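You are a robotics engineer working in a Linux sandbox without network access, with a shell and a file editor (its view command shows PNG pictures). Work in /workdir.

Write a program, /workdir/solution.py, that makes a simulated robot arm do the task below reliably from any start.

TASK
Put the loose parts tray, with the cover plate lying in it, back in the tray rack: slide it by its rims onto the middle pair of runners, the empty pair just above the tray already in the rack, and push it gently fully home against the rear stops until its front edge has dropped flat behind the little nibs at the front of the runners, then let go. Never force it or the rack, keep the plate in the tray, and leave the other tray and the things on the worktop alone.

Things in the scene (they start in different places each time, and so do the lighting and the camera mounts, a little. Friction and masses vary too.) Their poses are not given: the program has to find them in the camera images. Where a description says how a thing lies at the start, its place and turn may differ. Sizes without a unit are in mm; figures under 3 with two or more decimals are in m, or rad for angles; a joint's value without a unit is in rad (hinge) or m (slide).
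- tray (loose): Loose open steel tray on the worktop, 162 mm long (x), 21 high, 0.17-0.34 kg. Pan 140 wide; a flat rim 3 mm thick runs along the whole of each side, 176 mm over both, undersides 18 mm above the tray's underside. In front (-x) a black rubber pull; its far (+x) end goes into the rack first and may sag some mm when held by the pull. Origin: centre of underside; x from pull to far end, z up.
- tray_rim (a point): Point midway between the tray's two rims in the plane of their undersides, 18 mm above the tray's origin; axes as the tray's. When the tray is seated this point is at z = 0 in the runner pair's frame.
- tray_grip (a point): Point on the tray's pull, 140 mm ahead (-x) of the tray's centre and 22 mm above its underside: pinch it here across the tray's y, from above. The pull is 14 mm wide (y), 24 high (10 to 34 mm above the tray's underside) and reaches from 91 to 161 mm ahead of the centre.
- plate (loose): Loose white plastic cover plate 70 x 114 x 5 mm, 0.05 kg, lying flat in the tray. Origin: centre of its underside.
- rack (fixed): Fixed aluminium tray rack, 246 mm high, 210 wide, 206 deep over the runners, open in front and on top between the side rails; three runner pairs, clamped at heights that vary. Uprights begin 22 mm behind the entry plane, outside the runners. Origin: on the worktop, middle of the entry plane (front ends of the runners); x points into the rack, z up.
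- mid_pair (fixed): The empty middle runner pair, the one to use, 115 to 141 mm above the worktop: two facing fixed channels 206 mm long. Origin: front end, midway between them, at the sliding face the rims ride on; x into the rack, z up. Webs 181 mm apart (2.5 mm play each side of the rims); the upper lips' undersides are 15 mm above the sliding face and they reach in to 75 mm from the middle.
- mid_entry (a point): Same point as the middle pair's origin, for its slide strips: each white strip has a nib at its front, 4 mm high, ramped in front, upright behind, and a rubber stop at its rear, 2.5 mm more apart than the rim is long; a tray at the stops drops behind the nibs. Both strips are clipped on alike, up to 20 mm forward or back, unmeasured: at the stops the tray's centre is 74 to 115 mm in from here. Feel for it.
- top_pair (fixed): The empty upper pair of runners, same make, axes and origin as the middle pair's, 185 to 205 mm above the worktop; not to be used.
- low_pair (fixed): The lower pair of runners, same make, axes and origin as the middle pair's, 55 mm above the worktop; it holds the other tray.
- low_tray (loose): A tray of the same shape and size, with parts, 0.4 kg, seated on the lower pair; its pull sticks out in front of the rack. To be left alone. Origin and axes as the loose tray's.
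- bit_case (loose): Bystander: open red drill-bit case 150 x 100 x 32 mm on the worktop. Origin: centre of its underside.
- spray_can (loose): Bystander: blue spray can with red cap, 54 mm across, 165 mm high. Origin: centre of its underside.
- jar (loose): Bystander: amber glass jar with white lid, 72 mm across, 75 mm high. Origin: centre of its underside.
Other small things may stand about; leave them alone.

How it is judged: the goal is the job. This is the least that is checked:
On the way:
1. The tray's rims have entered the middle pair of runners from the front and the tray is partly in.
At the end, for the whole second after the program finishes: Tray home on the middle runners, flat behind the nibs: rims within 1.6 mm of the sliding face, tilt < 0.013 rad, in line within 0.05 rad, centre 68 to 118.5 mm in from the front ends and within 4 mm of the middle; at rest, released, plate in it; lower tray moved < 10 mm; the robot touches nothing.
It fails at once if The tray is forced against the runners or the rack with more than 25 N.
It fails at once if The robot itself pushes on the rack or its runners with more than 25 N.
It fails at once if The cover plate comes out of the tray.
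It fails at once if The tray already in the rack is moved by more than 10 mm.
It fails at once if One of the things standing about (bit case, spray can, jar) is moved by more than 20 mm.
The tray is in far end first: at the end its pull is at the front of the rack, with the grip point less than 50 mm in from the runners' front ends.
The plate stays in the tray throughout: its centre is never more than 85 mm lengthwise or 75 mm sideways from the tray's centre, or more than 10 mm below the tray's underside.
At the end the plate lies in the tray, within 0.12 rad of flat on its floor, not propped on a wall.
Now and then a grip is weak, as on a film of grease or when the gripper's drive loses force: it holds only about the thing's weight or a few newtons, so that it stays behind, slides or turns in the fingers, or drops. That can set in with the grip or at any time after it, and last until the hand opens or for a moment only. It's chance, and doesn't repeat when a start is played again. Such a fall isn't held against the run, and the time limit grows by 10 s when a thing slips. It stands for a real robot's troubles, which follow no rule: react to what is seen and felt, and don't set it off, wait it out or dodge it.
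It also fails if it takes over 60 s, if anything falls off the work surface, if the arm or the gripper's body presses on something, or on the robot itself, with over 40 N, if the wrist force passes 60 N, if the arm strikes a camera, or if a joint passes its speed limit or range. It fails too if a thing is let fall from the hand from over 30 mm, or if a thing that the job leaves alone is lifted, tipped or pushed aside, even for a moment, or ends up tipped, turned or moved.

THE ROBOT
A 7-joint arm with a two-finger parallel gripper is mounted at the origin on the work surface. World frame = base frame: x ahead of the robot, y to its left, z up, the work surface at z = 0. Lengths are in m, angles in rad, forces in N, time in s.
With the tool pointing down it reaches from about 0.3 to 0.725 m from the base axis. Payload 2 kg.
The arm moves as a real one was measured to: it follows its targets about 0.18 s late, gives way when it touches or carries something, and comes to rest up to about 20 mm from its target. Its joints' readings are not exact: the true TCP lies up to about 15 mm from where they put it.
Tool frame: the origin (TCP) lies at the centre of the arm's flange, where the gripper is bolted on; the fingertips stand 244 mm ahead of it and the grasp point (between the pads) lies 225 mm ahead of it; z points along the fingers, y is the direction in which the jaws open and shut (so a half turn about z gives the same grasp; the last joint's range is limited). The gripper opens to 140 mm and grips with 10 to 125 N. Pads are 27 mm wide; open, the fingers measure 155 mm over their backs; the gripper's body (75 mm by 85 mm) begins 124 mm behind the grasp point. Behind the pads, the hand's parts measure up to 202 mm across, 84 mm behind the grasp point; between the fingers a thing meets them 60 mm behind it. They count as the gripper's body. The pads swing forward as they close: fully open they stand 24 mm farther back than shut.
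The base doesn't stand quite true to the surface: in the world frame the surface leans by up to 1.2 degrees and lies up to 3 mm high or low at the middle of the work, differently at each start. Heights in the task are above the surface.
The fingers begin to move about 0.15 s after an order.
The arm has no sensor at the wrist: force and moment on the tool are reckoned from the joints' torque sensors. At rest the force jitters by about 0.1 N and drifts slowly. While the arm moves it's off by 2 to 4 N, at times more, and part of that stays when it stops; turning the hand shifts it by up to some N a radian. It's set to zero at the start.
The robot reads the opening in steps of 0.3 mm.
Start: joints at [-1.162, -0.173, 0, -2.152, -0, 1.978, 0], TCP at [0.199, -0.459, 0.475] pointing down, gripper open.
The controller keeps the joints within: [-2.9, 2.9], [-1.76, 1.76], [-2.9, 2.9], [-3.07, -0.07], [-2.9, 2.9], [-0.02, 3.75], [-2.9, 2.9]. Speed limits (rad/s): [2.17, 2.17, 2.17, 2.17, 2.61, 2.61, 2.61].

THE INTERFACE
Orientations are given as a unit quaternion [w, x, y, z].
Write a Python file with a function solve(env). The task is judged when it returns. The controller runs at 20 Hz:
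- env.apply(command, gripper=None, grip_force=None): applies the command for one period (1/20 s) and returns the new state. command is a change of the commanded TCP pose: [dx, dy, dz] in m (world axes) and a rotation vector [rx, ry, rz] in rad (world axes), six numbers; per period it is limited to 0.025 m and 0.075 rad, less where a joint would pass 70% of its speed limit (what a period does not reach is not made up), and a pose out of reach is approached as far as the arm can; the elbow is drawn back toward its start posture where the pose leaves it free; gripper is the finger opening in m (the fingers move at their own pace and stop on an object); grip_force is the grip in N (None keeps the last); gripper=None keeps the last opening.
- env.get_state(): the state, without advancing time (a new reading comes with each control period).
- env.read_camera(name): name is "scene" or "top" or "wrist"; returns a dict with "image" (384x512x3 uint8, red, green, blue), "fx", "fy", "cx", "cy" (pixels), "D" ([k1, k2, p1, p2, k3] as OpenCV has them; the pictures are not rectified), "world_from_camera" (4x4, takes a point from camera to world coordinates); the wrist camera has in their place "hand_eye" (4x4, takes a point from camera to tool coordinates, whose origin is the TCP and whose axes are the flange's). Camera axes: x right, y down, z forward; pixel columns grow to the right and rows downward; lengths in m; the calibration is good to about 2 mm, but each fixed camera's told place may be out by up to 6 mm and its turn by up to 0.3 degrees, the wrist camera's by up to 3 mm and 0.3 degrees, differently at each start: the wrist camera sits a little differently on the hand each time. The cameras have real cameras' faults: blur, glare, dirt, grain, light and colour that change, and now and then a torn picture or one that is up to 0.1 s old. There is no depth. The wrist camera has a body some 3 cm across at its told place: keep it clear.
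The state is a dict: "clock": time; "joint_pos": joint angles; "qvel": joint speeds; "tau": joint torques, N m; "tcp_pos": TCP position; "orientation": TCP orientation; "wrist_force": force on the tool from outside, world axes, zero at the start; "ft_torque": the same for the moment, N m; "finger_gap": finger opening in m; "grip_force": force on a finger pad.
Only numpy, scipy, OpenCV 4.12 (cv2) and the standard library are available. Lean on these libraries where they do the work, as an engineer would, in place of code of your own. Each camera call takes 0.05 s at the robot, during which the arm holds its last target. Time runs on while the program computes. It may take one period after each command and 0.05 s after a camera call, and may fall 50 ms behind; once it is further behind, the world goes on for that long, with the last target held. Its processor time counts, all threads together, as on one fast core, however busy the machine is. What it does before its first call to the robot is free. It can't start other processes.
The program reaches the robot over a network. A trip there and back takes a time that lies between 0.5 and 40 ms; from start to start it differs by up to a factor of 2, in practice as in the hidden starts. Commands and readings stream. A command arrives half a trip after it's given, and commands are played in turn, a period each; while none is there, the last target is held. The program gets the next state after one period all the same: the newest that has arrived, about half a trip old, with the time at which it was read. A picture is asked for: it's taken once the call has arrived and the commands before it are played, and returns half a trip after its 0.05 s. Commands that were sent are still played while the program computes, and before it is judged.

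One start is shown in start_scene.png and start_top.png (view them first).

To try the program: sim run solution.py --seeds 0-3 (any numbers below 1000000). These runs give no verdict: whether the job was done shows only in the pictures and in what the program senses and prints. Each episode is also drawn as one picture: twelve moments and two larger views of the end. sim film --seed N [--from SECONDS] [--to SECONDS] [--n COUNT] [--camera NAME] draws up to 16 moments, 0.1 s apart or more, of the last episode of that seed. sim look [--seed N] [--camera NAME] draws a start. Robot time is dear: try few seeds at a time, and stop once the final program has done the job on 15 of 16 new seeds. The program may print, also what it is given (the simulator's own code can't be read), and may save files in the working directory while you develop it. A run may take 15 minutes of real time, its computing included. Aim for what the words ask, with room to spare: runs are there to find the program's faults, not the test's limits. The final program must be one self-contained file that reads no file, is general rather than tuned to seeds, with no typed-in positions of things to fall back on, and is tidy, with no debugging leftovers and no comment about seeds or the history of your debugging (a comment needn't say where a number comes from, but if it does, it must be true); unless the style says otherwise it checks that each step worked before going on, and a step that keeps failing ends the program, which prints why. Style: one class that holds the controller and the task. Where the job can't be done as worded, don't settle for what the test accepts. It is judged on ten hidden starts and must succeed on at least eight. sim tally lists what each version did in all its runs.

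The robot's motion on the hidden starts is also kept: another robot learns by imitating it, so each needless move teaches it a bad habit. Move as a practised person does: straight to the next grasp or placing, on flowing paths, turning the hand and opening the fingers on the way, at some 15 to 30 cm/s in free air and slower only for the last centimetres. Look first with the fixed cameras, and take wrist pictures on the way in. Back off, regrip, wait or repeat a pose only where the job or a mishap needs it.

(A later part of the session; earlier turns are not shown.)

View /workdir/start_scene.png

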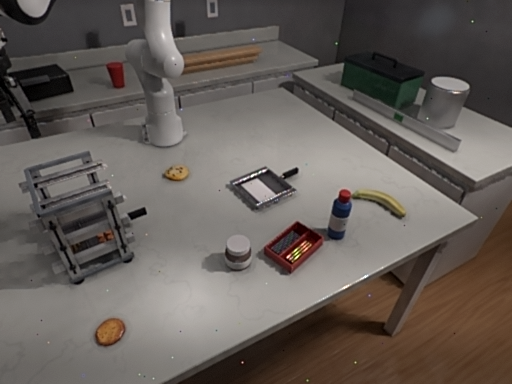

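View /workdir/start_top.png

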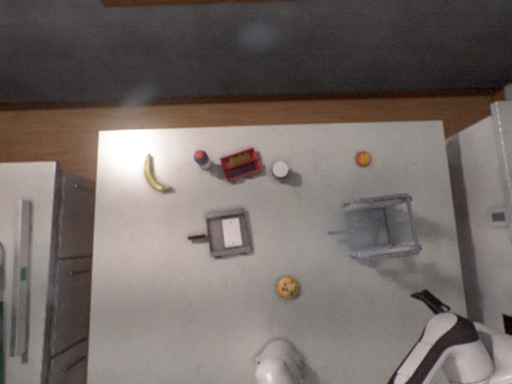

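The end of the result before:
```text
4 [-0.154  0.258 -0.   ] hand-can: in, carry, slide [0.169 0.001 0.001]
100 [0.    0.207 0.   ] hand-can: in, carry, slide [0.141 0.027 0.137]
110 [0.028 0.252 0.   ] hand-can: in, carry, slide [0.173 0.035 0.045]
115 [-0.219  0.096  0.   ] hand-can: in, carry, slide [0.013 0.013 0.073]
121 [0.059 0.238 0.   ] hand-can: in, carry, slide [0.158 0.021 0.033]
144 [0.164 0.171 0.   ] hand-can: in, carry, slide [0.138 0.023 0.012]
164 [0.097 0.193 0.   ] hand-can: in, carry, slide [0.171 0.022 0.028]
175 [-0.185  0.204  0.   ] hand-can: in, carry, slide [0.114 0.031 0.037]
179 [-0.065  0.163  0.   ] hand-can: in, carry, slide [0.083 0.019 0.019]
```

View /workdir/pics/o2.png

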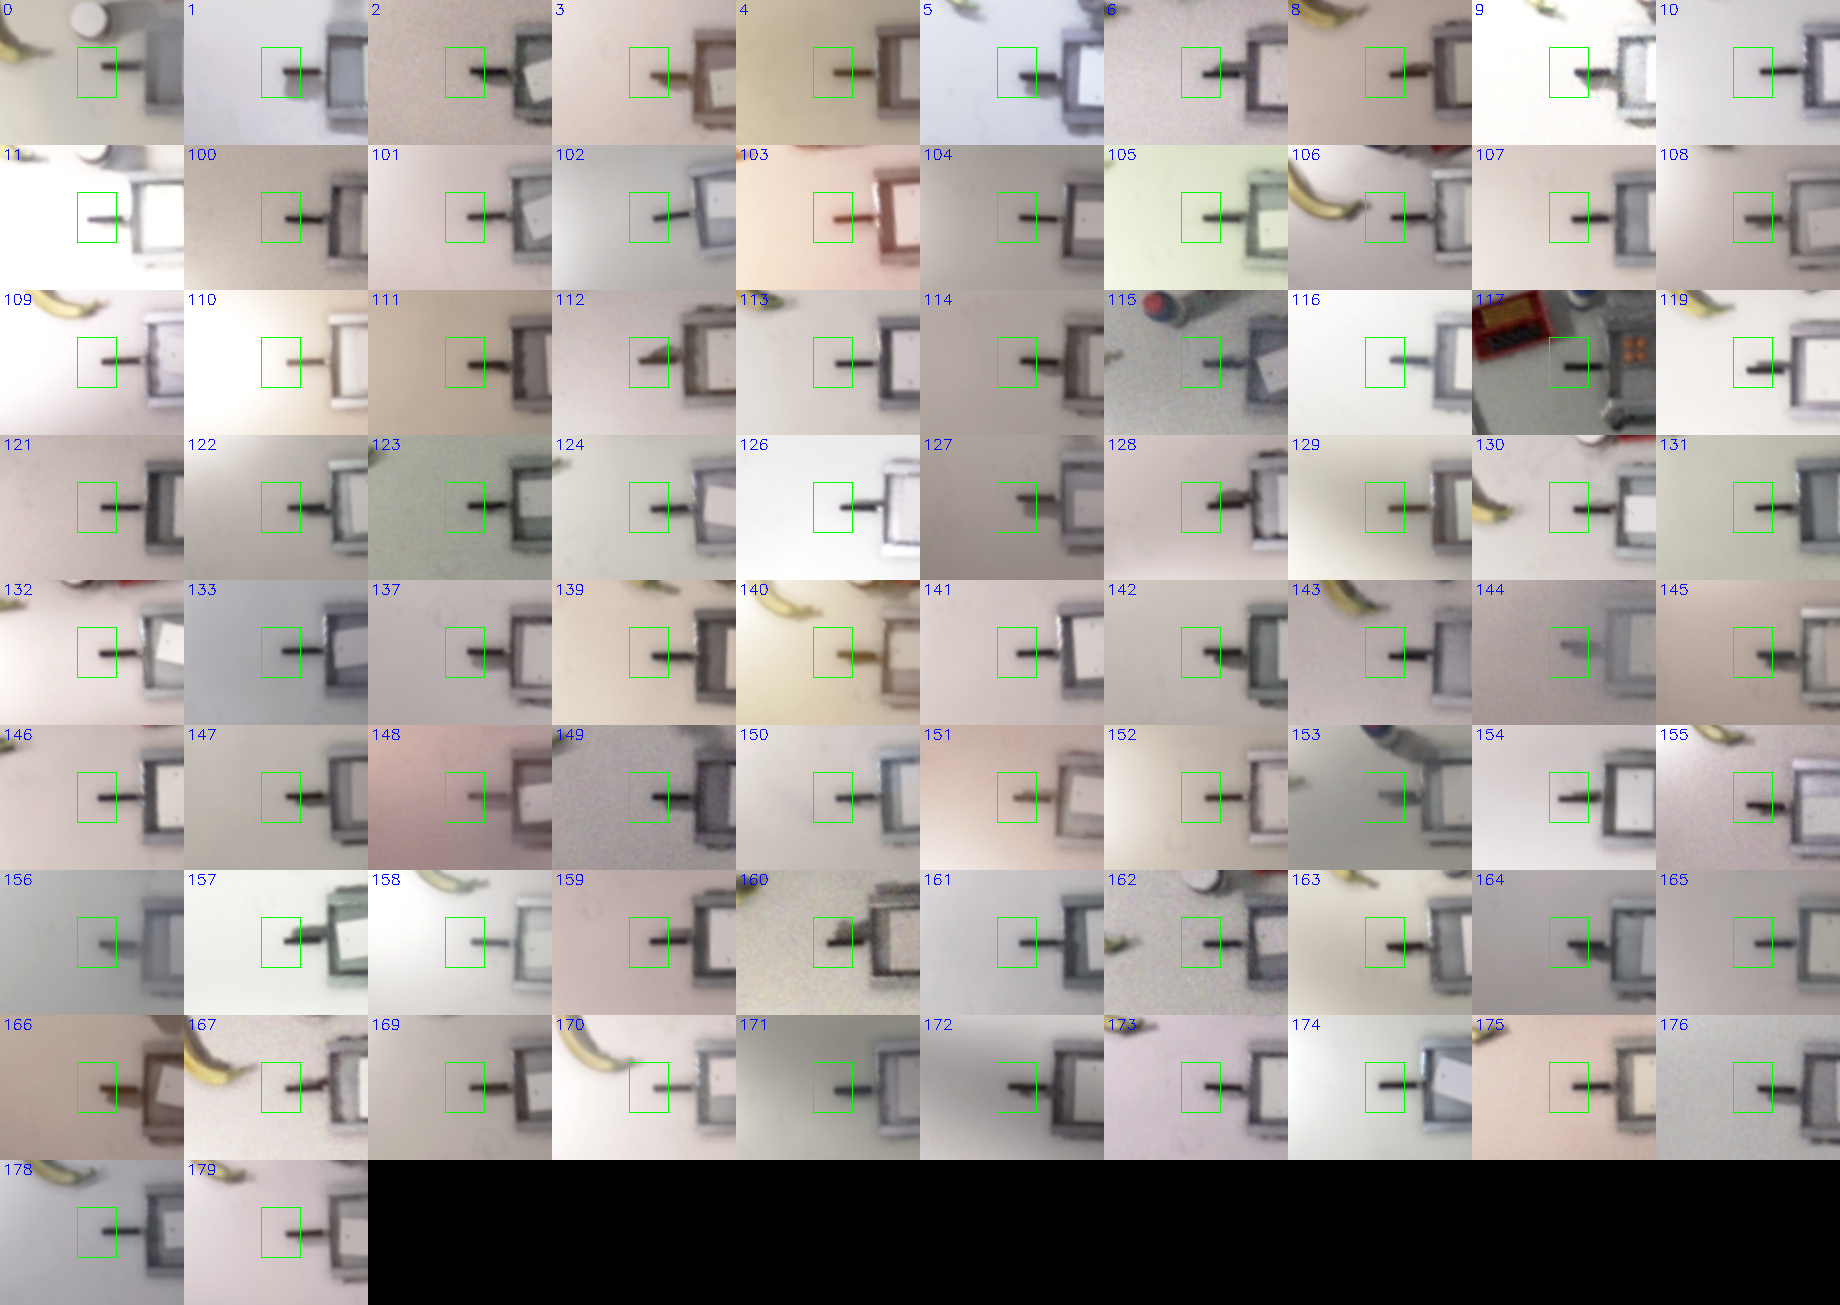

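```bash
cd /workdir && cat > /tmp/e.py <<'E'
import sys; sys.path.insert(0,'dev'); import ed; from ed import *
rep('''CAN_SHAPE = (0.027''','''# Points on the back of the knuckles and of the gripper's body, in the hand frame.
KNUCKLES = np.r_[grid_of([-20], range(-60, 61, 30), (60, 85, 110)), grid_of([-38], (-43, 0, 43), range(124, 225, 25))]
CAN_SHAPE = (0.027''')
rep('''def clearance(tray_poses, can):
    """The least distance from the spray can to the carried tray in any of its poses."""
    points = np.concatenate([place(T, CARGO) for T in tray_poses]) - can
''','''def clearance(poses, can, shape=CARGO):
    """The least distance from the spray can to a shape in any of its poses."""
    points = np.concatenate([place(T, shape) for T in poses]) - can
''')
rep("height = np.interp(depth, [0.035, 0.07], [0.005, 0.001]) if tilt else 0.007 - 0.0065 * share","""height = 0.007 - 0.0065 * share
    if tilt:
        height = np.interp(depth, [-0.035, -0.014, 0.035, 0.07], [0.016, 0.005, 0.005, 0.001])""")
rep("pitch = max(0.03 * share, min(tilt, (headroom - height) / max(depth, 1e-3)))","pitch = max(0.03 * share, min(tilt, (headroom - height) / depth)) if depth > 0 else tilt")
rep('''as far as the arm's reach allows; with less lean, pinch nearer the pan."""''','''as far as the arm's reach and the can allow; with less lean, pinch nearer the pan."""''')
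rep("""            if all(reachable(T @ self.grip) for T in stations):
""","""            room = clearance([inv(self.entry) @ self.tray @ self.grip], self.can_at_entry(), KNUCKLES)
            if room > ENOUGH_ROOM and all(reachable(T @ self.grip) for T in stations):
""")
rep("""        if best[1] < 0:
            raise Failure(f"the spray can stands in the only way into the runners, by {-1000 * best[1]:.0f} mm")""","""        if best[1] < 0.002:
            raise Failure(f"the spray can stands in the only way into the runners (room: {1000 * best[1]:.0f} mm)")""")
save()
E
python3 /tmp/e.py; echo '{}' > dev/cfg.txt; python3 dev/t5.py | cut -c1-200;  sim run dev/run.py --seeds 179,117,115,122; sim tally | tail -2
```

```text
4 t 0.93 0.02 [-0.269  0.029  0.   ] lean 8 (-0.045, 0.12, 0.1) (0.05, 0) hand-rack,tray-rack,can carry,can slide [0.068 0.018 0.017 0.024] True True
7 [-0.102  0.077  0.   ] the spray can stands in the only way into the runners (room: -15 mm)
100 t 0.65 0.03 [-0.424 -0.038  0.   ] lean 6 (-0.045, 0, -0.0) (0, 0.04) hand-rack,tray-rack,can carry,can slide [0.077 0.022 0.022 0.098] True False
106 t 0.67 0.01 [-0.494  0.169  0.   ] lean 16 (-0.045, 0, 0.0) (0, 0) hand-rack,tray-rack,can carry,can slide [0.079 0.022 0.07  0.21 ] True True
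109 t 0.72 0.01 [-0.208  0.121  0.   ] lean 8 (-0.045, 0, 0.1) (0, 0) hand-rack,tray-rack,can carry,can slide [0.076 0.014 0.021 0.022] True True
117 t 0.62 0.01 [0.438 0.136 0.   ] lean 10 (-0.045, 0, 0.0) (0, 0) hand-rack,tray-rack,can carry,can slide [0.    0.    0.041 0.227] True False
118 [-0.125  0.039  0.   ] the spray can stands in the only way into the runners (room: -14 mm)
120 [-0.093  0.063  0.   ] the spray can stands in the only way into the runners (room: -10 mm)
121 t 0.54 0.01 [-0.367  0.066  0.   ] lean 36 (-0.045, 0, 0.0) (0.02, 0) hand-rack,tray-rack,can carry,can slide [0.095 0.022 0.043 0.054] True True
122 t 0.66 0.04 [-0.235  0.092  0.   ] lean 36 (-0.033, 0.12, 0.0) (0.02, 0.04) hand-rack,tray-rack,can carry,can slide [0.094 0.013 0.017 0.02 ] True True
125 [-0.144  0.068  0.   ] the spray can stands in the only way into the runners (room: -9 mm)
134 [-0.138  0.092  0.   ] the spray can stands in the only way into the runners (room: -4 mm)
135 [-0.07   0.082  0.   ] the spray can stands in the only way into the runners (room: -15 mm)
136 [-0.079  0.095  0.   ] the spray can stands in the only way into the runners (room: -6 mm)
138 [-0.101  0.092  0.   ] the spray can stands in the only way into the runners (room: -9 mm)
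144 t 0.76 0.04 [-0.226  0.039  0.   ] lean 36 (-0.033, 0.28, 0.0) (0.02, 0.04) hand-rack,tray-rack,can carry,can slide [0.076 0.015 0.016 0.016] True True
157 t 0.67 0.01 [0.051 0.168 0.   ] lean 16 (-0.045, 0, 0.0) (0, 0) hand-rack,tray-rack,can carry,can slide [0.067 0.022 0.099 0.053] True True
158 t 0.65 0.01 [-0.15   0.205  0.   ] lean 16 (-0.045, 0, 0.0) (0, 0) hand-rack,tray-rack,can carry,can slide [0.079 0.022 0.09  0.09 ] True True
160 t 0.62 0.01 [-0.247  0.121  0.   ] lean 30 (-0.045, 0, 0.0) (0, 0) hand-rack,tray-rack,can carry,can slide [0.071 0.022 0.018 0.024] True False
164 t 0.67 0.01 [-0.32   0.057  0.   ] lean 28 (-0.033, 0, 0.0) (0.02, 0) hand-rack,tray-rack,can carry,can slide [0.071 0.01  0.018 0.022] True True
168 t 0.75 0.00 [-0.059  0.107  0.   ] lean 22 (-0.045, 0.12, 0.0) (0, 0) hand-rack,tray-rack,can carry,can slide [0.081 0.025 0.003 0.001] True True
174 t 0.63 0.01 [-0.112  0.139  0.   ] lean 36 (-0.045, 0, 0.0) (0, 0) hand-rack,tray-rack,can carry,can slide [0.094 0.022 0.024 0.024] True True
177 [-0.105  0.082  0.   ] the spray can stands in the only way into the runners (room: -15 mm)
178 t 0.56 0.01 [-0.431  0.226  0.   ] lean 14 (-0.045, 0, 0.0) (0, 0) hand-rack,tray-rack,can carry,can slide [0.08  0.022 0.074 0.208] True True
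179 t 0.78 0.06 [-0.237 -0.005  0.   ] lean 10 (-0.033, 0.28, -0.05) (0, 0.08) hand-rack,tray-rack,can carry,can slide [0.068 0.012 0.021 0.013] True True
seed 179: ran (15.79 s, 0.24 s of it while the program computed)
  peaks (forces smoothed over 0.04 s; joint_speed as a share of its limit): {'wrist_N': 7.71, 'joint_speed': 0.42}
  printed:
    tray home: centre 74.9 mm in and -1.6 mm aside, pull -1.7 mm above its seated height
    survey@0.0 reach_for_pull@0.4 close_fingers@5.8 carry@6.3 enter@8.6 slide_home@10.1 let_down@12.6 open_fingers@13.2 check_home@13.6 end@14.5
    lean 8.0 entry -0.033 0.28 -0.0 can [-0.239 -0.003  0.   ] slides [0.127  0.2042 0.0964] {'rack': 5, 'tray': 3}
    log 29 510580
seed 117: ran (16.84 s, 0.24 s of it while the program computed)
  peaks (forces smoothed over 0.04 s; joint_speed as a share of its limit): {'wrist_N': 6.93, 'joint_speed': 0.3}
  printed:
    tray home: centre 103.8 mm in and 0.2 mm aside, pull 0.2 mm above its seated height
    survey@0.0 reach_for_pull@0.5 close_fingers@6.0 carry@6.6 enter@8.6 slide_home@10.2 let_down@13.4 open_fingers@14.1 check_home@14.4 end@15.5
    lean 12.0 entry -0.045 0 0.0 can [-0.029  0.141  0.   ] slides [0.1195 0.197  0.0983] {'rack': 5, 'tray': 3}
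    log 31 485503
seed 115: ran (15.73 s, 0.25 s of it while the program computed)
  peaks (forces smoothed over 0.04 s; joint_speed as a share of its limit): {'wrist_N': 6.8, 'joint_speed': 0.32}
  printed:
    tray home: centre 100.2 mm in and -0.9 mm aside, pull -2.8 mm above its seated height
    survey@0.0 reach_for_pull@0.5 close_fingers@5.6 carry@6.2 enter@7.6 slide_home@9.4 let_down@12.5 open_fingers@13.1 check_home@13.5 end@14.4
    lean 22.0 entry -0.045 0 0.0 can [-0.315  0.135  0.   ] slides [0.12   0.1934 0.0972] {'rack': 14, 'tray': 3}
    log 30 469187
seed 122: ran (18.25 s, 0.42 s of it while the program computed)
  peaks (forces smoothed over 0.04 s; joint_speed as a share of its limit): {'wrist_N': 6.86, 'joint_speed': 0.29}
  printed:
    tray home: centre 84.4 mm in and -0.3 mm aside, pull -1.8 mm above its seated height
    survey@0.0 reach_for_pull@0.7 close_fingers@6.9 carry@7.5 enter@10.8 slide_home@12.5 let_down@15.0 open_fingers@15.6 check_home@16.0 end@16.9
    lean 36.0 entry -0.033 0.12 0.0 can [-0.237  0.097  0.   ] slides [0.1155 0.2014 0.0943] {'rack': 15, 'tray': 2}
    log 32 459124
seed 115 drawn, picture: /workdir/pics/film_46_115.png
seed 117 drawn, picture: /workdir/pics/film_46_117.png
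seed 122 drawn, picture: /workdir/pics/film_46_122.png
seed 179 drawn, picture: /workdir/pics/film_46_179.png
4 run
version 8, dev/run.py: 11 runs, on seeds 1-3,6,8,100,115,117,122,165,179; peak wrist force 9 N, highest fall 83 mm, largest shift of a thing to be left alone 0 mm
The program as it stands hasn't run.
```

```bash
cd /workdir && cat > /tmp/e.py <<'E'
import sys; sys.path.insert(0,'dev'); import ed; from ed import *
rep("""            self.guard(8)
            names""","""            self.guard(8 if left < 0.1 else 14)
            names""")
rep("if best[1] < 0.002:","if best[1] < 0.003:")
save()
E
python3 /tmp/e.py; awk 'length>120{print FILENAME":"FNR": "$0}' solution.py; python3 -m pyflakes solution.py 2>&1 | head; sed -n '108,245p;455,530p' solution.py
```

```text
solution.py:400:             tries = np.r_[best, a + (b - c) * rng.uniform(0, 0.7, (450, 1)) + blur * rng.standard_normal((450, 6)) @ fine]
solution.py:654:         view = make_view(picture, self.camera_pose(joints), min(before["finger_gap"], self.state["finger_gap"], OPENING))
solution.py:1059:                 report = f"centre {centre:.1f} mm in and {side:.1f} mm aside, pull {rise:.1f} mm above its seated height"
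solution.py:1100:                 yield self.flat_under(lost) @ pose(forward - 0.081) @ pose(0, 0, -0.04 * pitch, pitch=pitch) @ pose(0.081)


# ---------------------------------------------------------------- the things

GRIP_POINT = np.array([-0.14, 0, 0.022])
FAR_END = pose(0.081, 0, 0.018)  # between the rims' far ends, at their undersides
HOME_DEPTHS = 0.155, 0.196  # how far in the far end may be when it meets the stops

# A box is (x0, x1, y0, y1, z0, z1) in mm and a part number. Parts above 0 can slide:
# 1 the middle pair and 2 the top pair up and down, 3 the lower tray lengthwise.
SLIDES = np.array([[0, 0, 0], [0, 0, 1], [0, 0, 1], [1, 0, 0]], float)
SLIDE_RANGES = np.linspace([0.113, 0.183, 0.086], [0.143, 0.207, 0.102], 61).T
PAN = (-78, 78, -67, 67, 3, 21, 0)  # the hollow in the tray



def both_sides(*boxes):
    return list(boxes) + [(b[0], b[1], -b[3], -b[2], *b[4:]) for b in boxes]


def tray_boxes(part=0, z=0):
    boxes = [(-160.5, -91.5, -6.7, 6.7, 10.3, 33.7), (-81, 81, -70, 70, 0, 3),
             (-81, -78, -70, 70, 0, 21), (78, 81, -70, 70, 0, 21)]
    boxes += both_sides((-81, 81, 67, 88, 18, 21), (-81, 81, 67, 70, 0, 21))
    return [(*b[:4], b[4] + z, b[5] + z, part) for b in boxes]


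def rack_boxes():
    boxes = [(172, 182, -98, 98, 234, 246, 0)]
    boxes += both_sides((22, 50, 93, 101, 15, 234, 0), (150, 178, 93, 101, 15, 234, 0),
                        (22, 178, 93, 102, 234, 246, 0), (15, 185, 93, 104, 5, 15, 0))
    for part, z in ((0, 55), (1, 0), (2, 0)):
        boxes += both_sides((0, 206, 75, 93, z + 15, z + 17, part),
                            (0, 206, 90.5, 93, z - 5, z + 17, part),
                            (0, 206, 75, 93, z - 5, z, part))
    return boxes + tray_boxes(3, 37)


def part_shifts(slides):
    return SLIDES * np.r_[0, slides][:, None]


def solid(model):
    return model.bounds + part_shifts(model.slides)[model.box_part][:, :, None]


def build_model(boxes, step, crease_weight, dark=False, hollows=()):
    """Cut the edges of a union of boxes, and the corners of hollows in it, into pieces about `step` long.

    Edges between two faces in view count by `crease_weight`. A `dark` thing is darker than the worktop.
    """
    table = np.array([*boxes, *hollows], float)
    bounds, parts = table[:, :6].reshape(-1, 3, 2) / 1000, table[:, 6].astype(int)
    model = SimpleNamespace(bounds=bounds[:len(boxes)], box_part=parts[:len(boxes)], crease_weight=crease_weight,
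                            dark=dark, slides=SLIDE_RANGES.mean(1), trusted=np.array([1, 0, 0, 1]))
    body, shifts, pieces = solid(model), part_shifts(model.slides), {}
    for index, axis, i, j in itertools.product(range(len(table)), range(3), (0, 1), (0, 1)):
        box, part, hollow = bounds[index], parts[index], index >= len(boxes)
        length = box[axis, 1] - box[axis, 0]
        a, b = (k for k in range(3) if k != axis)
        faces = np.zeros((2, 3))
        faces[0, a], faces[1, b] = 2 * i - 1, 2 * j - 1
        count = round(length / step)
        for n in range(count):
            p = np.zeros(3)
            p[[axis, a, b]] = box[axis, 0] + (n + 0.5) * length / count, box[a, i], box[b, j]
            around = (p + shifts[part] + 2e-4 * np.array([[1, 1], [1, -1], [-1, 1]]) @ faces)[:, None]
            filled = ((around > body[..., 0]) & (around < body[..., 1])).all(2).any(1)
            if (filled == hollow).all():
                pieces[(*p.round(4), part)] = p, np.eye(3)[axis] * length / count, -faces if hollow else faces, part
    model.middle, model.span, model.faces, model.part = map(np.array, zip(*pieces.values()))
    model.black = model.middle[:, 0] < -0.09
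    return model


def grid_of(xs, ys, zs):
    return np.array(list(itertools.product(xs, ys, zs))) / 1000


# Points on the undersides of the carried tray and of the fingers on its pull.
CARGO = np.r_[grid_of(np.linspace(-81, 81, 19), (-88, -79, 79, 88), [18]),
              grid_of(np.linspace(-81, 81, 13), np.linspace(-70, 70, 11), [0]),
              grid_of(np.linspace(-161, -91, 8), (-7, 7), [10]),
              grid_of((-155, -135, -110), (-13, 13), [8]), grid_of((-180, -155, -130), (-30, 0, 30), [55])]
# Points on the back of the knuckles and of the gripper's body, in the hand frame.
KNUCKLES = np.r_[grid_of([-20], range(-60, 61, 30), (60, 85, 110)), grid_of([-38], (-43, 0, 43), range(124, 225, 25))]
CAN_SHAPE = (0.027, 0.135), (0.017, 0.165)  # radius and height of the body and of the cap


def clearance(poses, can, shape=CARGO):
    """The least distance from the spray can to a shape in any of its poses."""
    points = np.concatenate([place(T, shape) for T in poses]) - can
    across = np.hypot(points[:, 0], points[:, 1])
    gaps = [np.c_[across - radius, points[:, 2] - height] for radius, height in CAN_SHAPE]
    return min((np.hypot(*np.maximum(g, 0).T) + np.minimum(g.max(1), 0)).min() for g in gaps)


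def slide_pose(depth, tilt=0.0, swing=0.0):
    """The tray's pose in the entry's frame when its far end is `depth` into the runners.

    The rims enter midway between nib and upper lip. Past the nibs the far end comes down to the
    strips while the front stays above the nibs. To pass something standing before the rack, the
    pull can start out raised by `tilt` and swung by `swing`, given up as the channels demand.
    """
    share = np.interp(depth, [0.05, 0.15], [0, 1])
    height = 0.007 - 0.0065 * share
    if tilt:
        height = np.interp(depth, [-0.035, -0.014, 0.035, 0.07], [0.016, 0.005, 0.005, 0.001])
    headroom = np.interp(depth, [0.07, 0.14], [0.0105, 0.006])
    pitch = max(0.03 * share, min(tilt, (headroom - height) / depth)) if depth > 0 else tilt
    yaw = np.sign(swing) * min(abs(swing), 0.003 / max(depth + 0.023, 1e-3))
    return pose(depth, yaw * max(depth, 0) / 2, height, pitch=pitch, yaw=yaw) @ inv(FAR_END)


# Errors that the aim at the runners may have: sideways, in height, and in height between the two rims.
AIM_ERRORS = np.random.default_rng(0).standard_normal((2000, 3)) * [0.0025, 0.0035, 0.0015]
NUDGES = grid_of([0], range(-7, 8), range(-5, 6))[:, 1:]


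def rims_caught(aim):
    """For each of AIM_ERRORS, whether the left and the right rim strike the runners' ends, and from too low."""
    side, height, roll = (AIM_ERRORS + [*aim, 0]).T
    sides, heights = np.array([side, -side]), np.array([height + roll, height - roll])
    return (sides > 0.0025) | (heights < 0.001) | (heights > 0.012), (heights < 0.001).any(0)


# Outlines for the first search: by height, lines (x0, x1, y0, y1) in mm and a weight.
TRAY_OUTLINE = {0.024: [(-81, -81, -80, 80, 4), (81, 81, -80, 80, 4)]
                + both_sides((-81, 81, 88, 88, 4), (-81, 81, 68, 68, 2), (-161, -91, 8, 8, 5))}
RACK_OUTLINE = {0.062: [(13, 13, -70, 70, 4), (175, 175, -70, 70, 3)] + both_sides((-67, 3, 8, 8, 5)),
                0.244: [(172, 172, -90, 90, 4), (182, 182, -98, 98, 5)]
                + both_sides((22, 178, 104, 104, 5), (22, 170, 93, 93, 2))}

# ---------------------------------------------------------------- pictures

CELL = 0.005
PLAN = np.dstack(np.meshgrid(np.arange(0.2, 0.88, CELL), np.arange(-0.5, 0.55, CELL), indexing="ij"))



def fuse(doubt, sensitivity, noise, found):
    """Kalman update by a fit: the correction, the new covariance and the squared surprise."""
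    spread = sensitivity @ doubt @ sensitivity.T + noise
    scale = inv(np.eye(6) + found.info @ spread)
    gain, weighted = doubt @ sensitivity.T, scale @ found.evidence
    doubt = doubt - gain @ scale @ found.info @ gain.T
    return gain @ weighted, (doubt + doubt.T) / 2, weighted @ spread @ weighted


# ---------------------------------------------------------------- the task

OPENING = 0.045
GRIP_FORCE, WEAK_GRIP = 110, 30
ENOUGH_ROOM = 0.016
GOOD_MATCH = 0.28
SURE_MATCH = {"rack": 0.39, "tray": 0.55}
FIT_NOISE = variances(4e-4, 3e-4, 6e-4, 0.002, 0.003, 0.0015)
SEARCH_MARGIN = variances(0.0015, 0.0015, 0.0015, 0.004, 0.004, 0.004)
SURVEY_DOUBT = variances(0.007, 0.007, 0.005, 0.01, 0.01, 0.025)
# What the survey leaves in doubt: for the worktop with all that stands on it, and for each thing on it.
WORKTOP_DOUBT = variances(0.005, 0.005, 0.003, 0.01, 0.01, 0.004)
STANDING_DOUBT = variances(0.005, 0.005, 0.003, 0.005, 0.005, 0.025)
PINCH = twists_at(np.eye(4), np.eye(6), GRIP_POINT)
CREEP = PINCH @ variances(4e-4, 1e-4, 3e-4, 5e-4, 0.002, 5e-4) @ PINCH.T
SLIP = PINCH @ variances(0.005, 0.001, 0.004, 0.003, 0.03, 0.003) @ PINCH.T
SLOTS = {"rack": slice(0, 6), "tray": slice(6, 12)}  # then 7 joint offsets and the camera's mount


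class Mishap(Exception):
    """A step did not work, but the job can be taken up again."""


class Failure(Exception):
    """The job cannot be finished."""


class TrayRacker:
    """The arm's controller and the task."""

    def __init__(self, env):
        self.models = {"rack": build_model(rack_boxes(), 0.022, 0.25),
                       "tray": build_model(tray_boxes(), 0.018, 0.6, dark=True, hollows=[PAN])}
        self.env = env
        self.history = deque(maxlen=24)
        state = env.get_state()
        self.clock = self.stepped_at = self.looked_at = state["clock"]
        self.target = self.command = self.expected = kinematics(state["joint_pos"])[0]
        self.targets = deque([(-np.inf, self.target)], maxlen=6)
        self.take_state(state)
        self.gap = None
        self.trim, self.rubbing, self.trim_anchor = np.zeros(6), np.zeros(7), None
        self.speed = self.stride = self.joint_stride = 0.0

        self.poses, self.worktop = {}, None
        self.can = None  # in the rack's frame
        self.calibration = np.zeros(13)
        self.doubt = block_diag(np.zeros((12, 12)), variances(*[0.008] * 7, *[0.002] * 3, *[0.003] * 3))
        self.votes = np.zeros(SLIDE_RANGES.shape)
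        self.hand_eye = env.read_camera("wrist")["hand_eye"]
        self.sightings = {"rack": 0, "tray": 0}
        self.held = self.held_doubt = None  # the tray's pose in the tool frame
        self.held_match, self.misses = 0.0, 0
        # Smoothed, and as the joints' readings place them: the tray, the entry, the tray in the hand.
        self.tray = self.entry = self.hold = None
        self.grip, self.nudge, self.inside = None, np.zeros(2), False
        self.first_depth = self.tilt = self.swing = None

    # ------------------------------------------------------------ control

    def take_state(self, state):
        """Keep a reading, and work out where the arm should be by now, following its targets late."""
        for moment in np.linspace(self.clock, state["clock"], 5)[[1, 3]]:
            target = [T for sent, T in self.targets if sent <= moment - DELAY][-1]
            self.expected = blend(self.expected, target, 1 - np.exp((self.clock - state["clock"]) / 2 / LAG))
```

```bash
cd /workdir && cat > /tmp/e.py <<'E'
import sys; sys.path.insert(0,'dev'); import ed; from ed import *
rep("# the hollow in the tray\n\n\n\n","# the hollow in the tray\n\n\n")
rep("""            tries = np.r_[best, a + (b - c) * rng.uniform(0, 0.7, (450, 1)) + blur * rng.standard_normal((450, 6)) @ fine]
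""","""            bred = a + (b - c) * rng.uniform(0, 0.7, (450, 1))
            tries = np.r_[best, bred + blur * rng.standard_normal((450, 6)) @ fine]
""")
rep("""        view = make_view(picture, self.camera_pose(joints), min(before["finger_gap"], self.state["finger_gap"], OPENING))
""","""        gap = min(before["finger_gap"], self.state["finger_gap"], OPENING)
        view = make_view(picture, self.camera_pose(joints), gap)
""")
rep("""f"centre {centre:.1f} mm in and {side:.1f} mm aside, pull {rise:.1f} mm above its seated height\"""","""f"centre {centre:.1f} mm in and {side:.1f} mm aside, pull {rise:+.1f} mm from seated\"""")
rep("""                yield self.flat_under(lost) @ pose(forward - 0.081) @ pose(0, 0, -0.04 * pitch, pitch=pitch) @ pose(0.081)
""","""                yield self.flat_under(lost) @ pose(forward - 0.081, 0, -0.04 * pitch, pitch=pitch) @ pose(0.081)
""")
rep("""GOOD_MATCH = 0.28
SURE_MATCH = {"rack": 0.39, "tray": 0.55}
""","""GOOD_MATCH = 0.28  # a fit below this is not used
SURE_MATCH = {"rack": 0.39, "tray": 0.55}  # a fit below this is checked by a wider search
""")
rep("""SLOTS = {"rack": slice(0, 6), "tray": slice(6, 12)}  # then 7 joint offsets and the camera's mount""","""# The estimate's covariance covers these two twists, then 7 joint offsets and the wrist camera's mount.
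SLOTS = {"rack": slice(0, 6), "tray": slice(6, 12)}""")
rep("PINCH = twists_at(","# How the held tray may move about the pinch: from one picture to the next, and when it slips.\nPINCH = twists_at(")
rep("""        offset, slid =""","""        offset, slid =""")
save()
E
python3 /tmp/e.py; awk 'length>120' solution.py; sim run solution.py --seeds 2000-2003
```

```text
seed 2000: ran (16.35 s, 0.24 s of it while the program computed)
  peaks (forces smoothed over 0.04 s; joint_speed as a share of its limit): {'wrist_N': 9.97, 'joint_speed': 0.35}
  printed:
    tray home: centre 89.7 mm in and -0.4 mm aside, pull -2.6 mm from seated
seed 2001: ran (16.97 s, 0.21 s of it while the program computed)
  peaks (forces smoothed over 0.04 s; joint_speed as a share of its limit): {'wrist_N': 7.66, 'joint_speed': 0.26}
  printed:
    tray home: centre 107.2 mm in and -0.1 mm aside, pull -2.8 mm from seated
seed 2002: ran (15.36 s, 0.25 s of it while the program computed)
  peaks (forces smoothed over 0.04 s; joint_speed as a share of its limit): {'wrist_N': 6.37, 'joint_speed': 0.27}
  printed:
    tray home: centre 93.5 mm in and -0.4 mm aside, pull -3.9 mm from seated
seed 2003: ran (16.93 s, 0.26 s of it while the program computed)
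  peaks (forces smoothed over 0.04 s; joint_speed as a share of its limit): {'wrist_N': 6.81, 'joint_speed': 0.35}
  printed:
    tray home: centre 113.5 mm in and -1.6 mm aside, pull -2.6 mm from seated
seed 2000 drawn, picture: /workdir/pics/film_50_2000.png
seed 2001 drawn, picture: /workdir/pics/film_50_2001.png
seed 2002 drawn, picture: /workdir/pics/film_50_2002.png
seed 2003 drawn, picture: /workdir/pics/film_50_2003.png
4 run
```

View /workdir/pics/film_50_2000.png

```bash
cd /workdir && sim run solution.py --seeds 2004-2007; sim tally | tail -1
```

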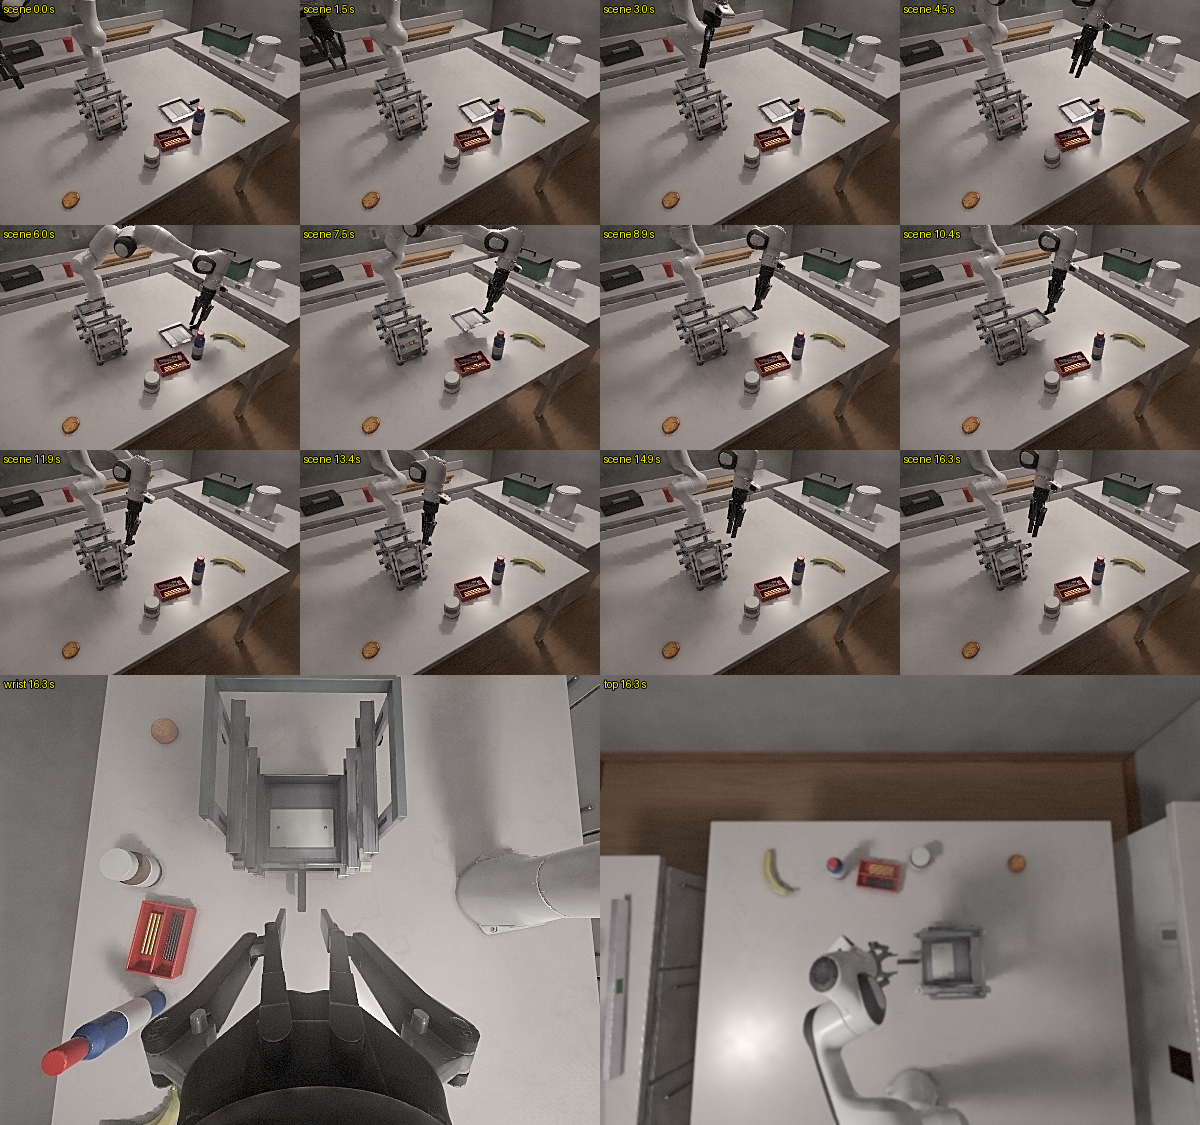

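```text
seed 2004: ran (15.02 s, 0.23 s of it while the program computed)
  peaks (forces smoothed over 0.04 s; joint_speed as a share of its limit): {'wrist_N': 6.08, 'joint_speed': 0.26}
  printed:
    tray home: centre 87.0 mm in and 0.5 mm aside, pull -1.1 mm from seated
seed 2005: ran (15.22 s, 0.23 s of it while the program computed)
  peaks (forces smoothed over 0.04 s; joint_speed as a share of its limit): {'wrist_N': 6.9, 'joint_speed': 0.36}
  printed:
    tray home: centre 83.0 mm in and -0.4 mm aside, pull -2.4 mm from seated
seed 2006: ran (17.22 s, 0.29 s of it while the program computed)
  peaks (forces smoothed over 0.04 s; joint_speed as a share of its limit): {'wrist_N': 7.03, 'joint_speed': 0.36}
  printed:
    tray home: centre 110.9 mm in and -0.5 mm aside, pull -1.0 mm from seated
seed 2007: ran (17.39 s, 0.22 s of it while the program computed)
  peaks (forces smoothed over 0.04 s; joint_speed as a share of its limit): {'wrist_N': 9.55, 'joint_speed': 0.36}
  printed:
    tray home: centre 104.8 mm in and -2.1 mm aside, pull -0.9 mm from seated
seed 2004 drawn, picture: /workdir/pics/film_54_2004.png
seed 2005 drawn, picture: /workdir/pics/film_54_2005.png
seed 2006 drawn, picture: /workdir/pics/film_54_2006.png
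seed 2007 drawn, picture: /workdir/pics/film_54_2007.png
4 run
version 9, solution.py as it stands: 8 runs, on seeds 2000-2007; peak wrist force 10 N, highest fall 0 mm, largest shift of a thing to be left alone 0 mm
```

```bash
cd /workdir && sim run solution.py --seeds 2008-2011 | grep -v drawn; sim tally | tail -1
```

```text
seed 2008: ran (17.82 s, 0.21 s of it while the program computed)
  peaks (forces smoothed over 0.04 s; joint_speed as a share of its limit): {'wrist_N': 6.83, 'joint_speed': 0.48}
  printed:
    tray home: centre 95.9 mm in and -1.4 mm aside, pull -1.9 mm from seated
seed 2009: ran (15.4 s, 0.57 s of it while the program computed)
  peaks (forces smoothed over 0.04 s; joint_speed as a share of its limit): {'wrist_N': 8.96, 'joint_speed': 0.31}
  printed:
    tray home: centre 80.0 mm in and -0.4 mm aside, pull -4.0 mm from seated
seed 2010: ran (16.82 s, 0.49 s of it while the program computed)
  peaks (forces smoothed over 0.04 s; joint_speed as a share of its limit): {'wrist_N': 9.16, 'joint_speed': 0.33}
  printed:
    tray home: centre 108.0 mm in and 0.4 mm aside, pull -1.6 mm from seated
seed 2011: ran (16.77 s, 0.18 s of it while the program computed)
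  peaks (forces smoothed over 0.04 s; joint_speed as a share of its limit): {'wrist_N': 6.37, 'joint_speed': 0.26}
  printed:
    tray home: centre 110.8 mm in and -0.3 mm aside, pull -1.3 mm from seated
4 run
version 9, solution.py as it stands: 12 runs, on seeds 2000-2011; peak wrist force 10 N, highest fall 1 mm, largest shift of a thing to be left alone 0 mm
```

```bash
cd /workdir && sim run solution.py --seeds 2012-2015 | grep -v drawn; sim tally | tail -1; python3 - <<'E'
import cv2,glob,numpy as np
ims=[]
for s in range(2000,2016):
    im=cv2.imread(glob.glob(f'/workdir/pics/film_*_{s}.png')[0])[675:975,130:470]; im=cv2.resize(im,None,fx=1.45,fy=1.45,interpolation=cv2.INTER_CUBIC); cv2.putText(im,str(s),(5,25),0,.8,(0,255,0),2); ims.append(im)
cv2.imwrite('/workdir/pics/ends.png',np.vstack([np.hstack(ims[i:i+4]) for i in range(0,16,4)]))
E
```

View /workdir/pics/ends.png

```text
seed 2012: ran (15.15 s, 0.46 s of it while the program computed)
  peaks (forces smoothed over 0.04 s; joint_speed as a share of its limit): {'wrist_N': 5.65, 'joint_speed': 0.26}
  printed:
    tray home: centre 76.3 mm in and -0.7 mm aside, pull -2.1 mm from seated
seed 2013: ran (17.36 s, 0.26 s of it while the program computed)
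  peaks (forces smoothed over 0.04 s; joint_speed as a share of its limit): {'wrist_N': 9.17, 'joint_speed': 0.36}
  printed:
    tray home: centre 98.0 mm in and 0.7 mm aside, pull -2.1 mm from seated
seed 2014: ran (15.43 s, 0.21 s of it while the program computed)
  peaks (forces smoothed over 0.04 s; joint_speed as a share of its limit): {'wrist_N': 7.31, 'joint_speed': 0.26}
  printed:
    tray home: centre 88.3 mm in and -0.3 mm aside, pull -1.9 mm from seated
seed 2015: ran (18.22 s, 0.28 s of it while the program computed)
  peaks (forces smoothed over 0.04 s; joint_speed as a share of its limit): {'wrist_N': 7.62, 'joint_speed': 0.27}
  printed:
    9.6 s: the rims caught at the entry
    tray home: centre 113.4 mm in and 0.1 mm aside, pull -1.2 mm from seated
4 run
version 9, solution.py as it stands: 16 runs, on seeds 2000-2015; peak wrist force 10 N, highest fall 4 mm, largest shift of a thing to be left alone 0 mm
```

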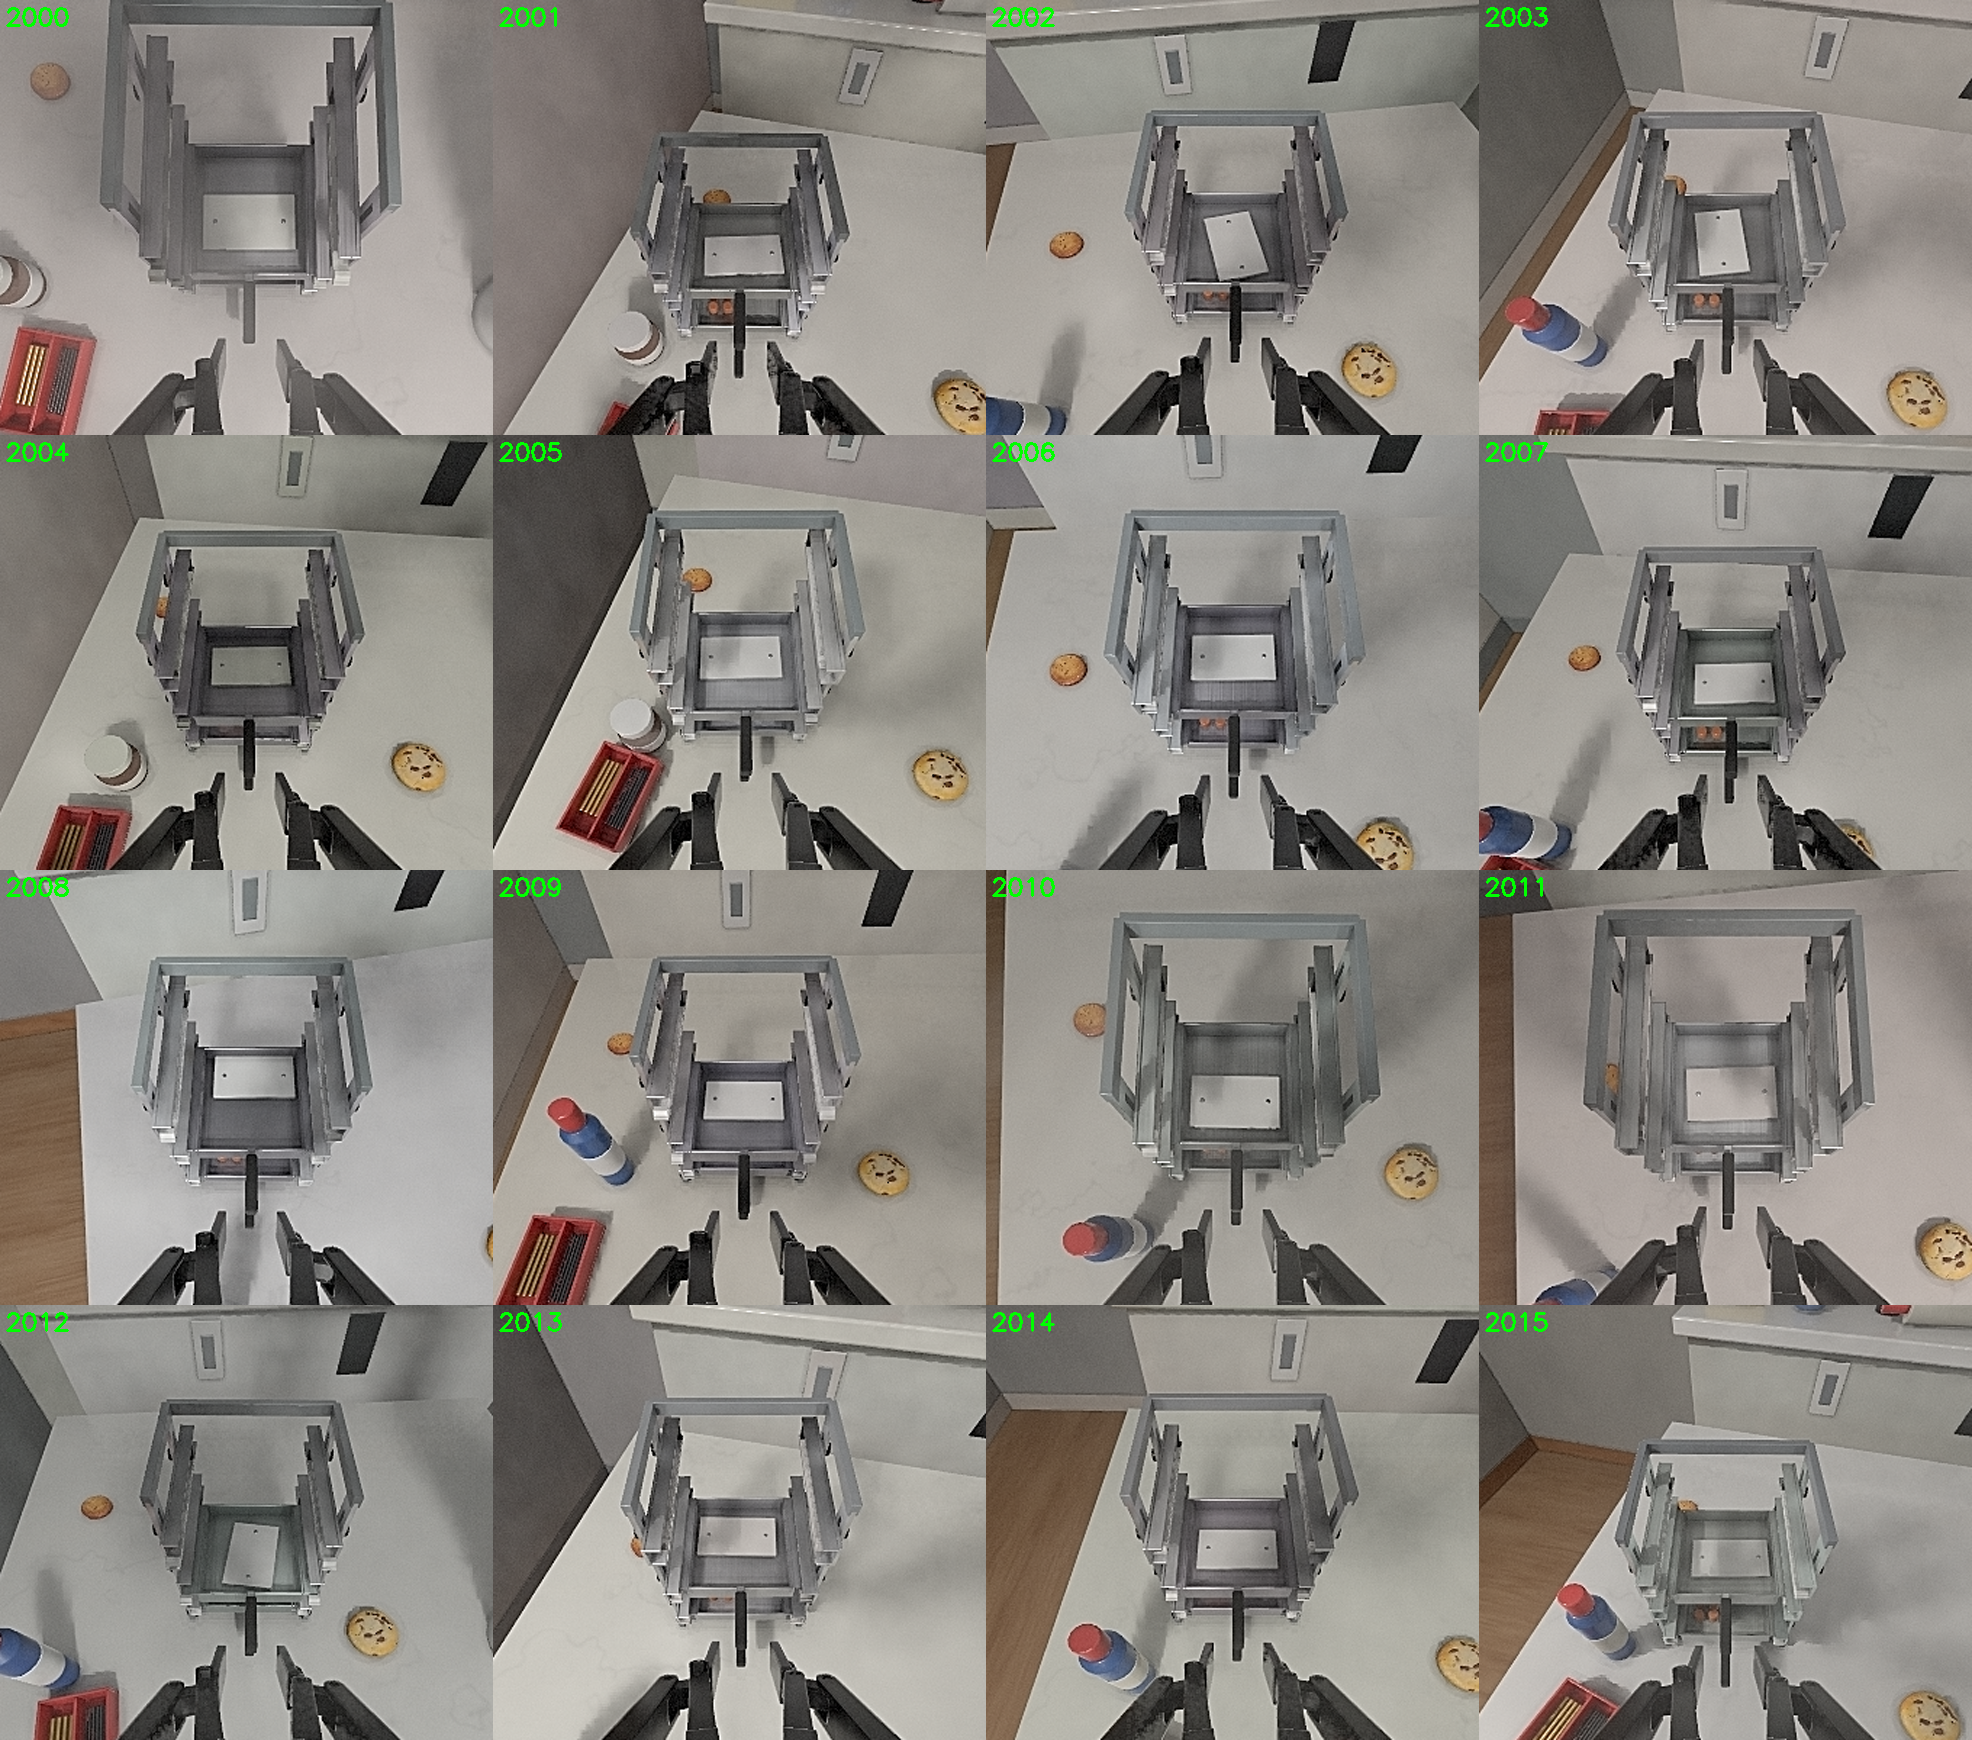

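```bash
cd /workdir && grep -n -i -E "seed|debug|open\(|pickle|TODO|print\(" solution.py; grep -n "^import\|^from\|^class" solution.py; wc -l solution.py; sim tally
```

```text
972:            print(f"{self.clock:.1f} s: the rims caught at the entry")
1171:                print(f"{self.clock:.1f} s: {mishap}")
1184:        print(f"tray home: {TrayRacker(env).run()}")
1186:        print(f"stopped: {failure}")
8:import itertools
9:from collections import deque
10:from types import SimpleNamespace
12:import cv2
13:import numpy as np
14:from scipy.interpolate import BSpline
15:from scipy.linalg import block_diag
16:from scipy.spatial.transform import Rotation
487:class Mishap(Exception):
491:class Failure(Exception):
495:class TrayRacker:
1186 solution.py
version 1, dev/cap0.py: 2 runs, on seeds 0-1; peak wrist force 0 N, highest fall 0 mm, largest shift of a thing to be left alone 0 mm
version 2, dev/cap0.py: 10 runs, on seeds 2-11; peak wrist force 0 N, highest fall 0 mm, largest shift of a thing to be left alone 0 mm
version 3, dev/explore1.py: 1 runs, on seeds 1; peak wrist force 2 N, highest fall 0 mm, largest shift of a thing to be left alone 0 mm
version 4, dev/run.py: 5 runs, on seeds 0-3,6; peak wrist force 12 N, highest fall 6 mm, largest shift of a thing to be left alone 0 mm
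version 5, dev/run.py: 12 runs, on seeds 1,4-6,8-10,144,179; peak wrist force 42 N, highest fall 3 mm, largest shift of a thing to be left alone 153 mm
version 6, dev/run.py: 2 runs, on seeds 0,179; peak wrist force 10 N, highest fall 1 mm, largest shift of a thing to be left alone 4 mm
version 7, dev/run.py: 3 runs, on seeds 0,11,165; peak wrist force 12 N, highest fall 23 mm, largest shift of a thing to be left alone 0 mm
version 8, dev/run.py: 11 runs, on seeds 1-3,6,8,100,115,117,122,165,179; peak wrist force 9 N, highest fall 83 mm, largest shift of a thing to be left alone 0 mm
version 9, solution.py as it stands: 16 runs, on seeds 2000-2015; peak wrist force 10 N, highest fall 4 mm, largest shift of a thing to be left alone 0 mm
```

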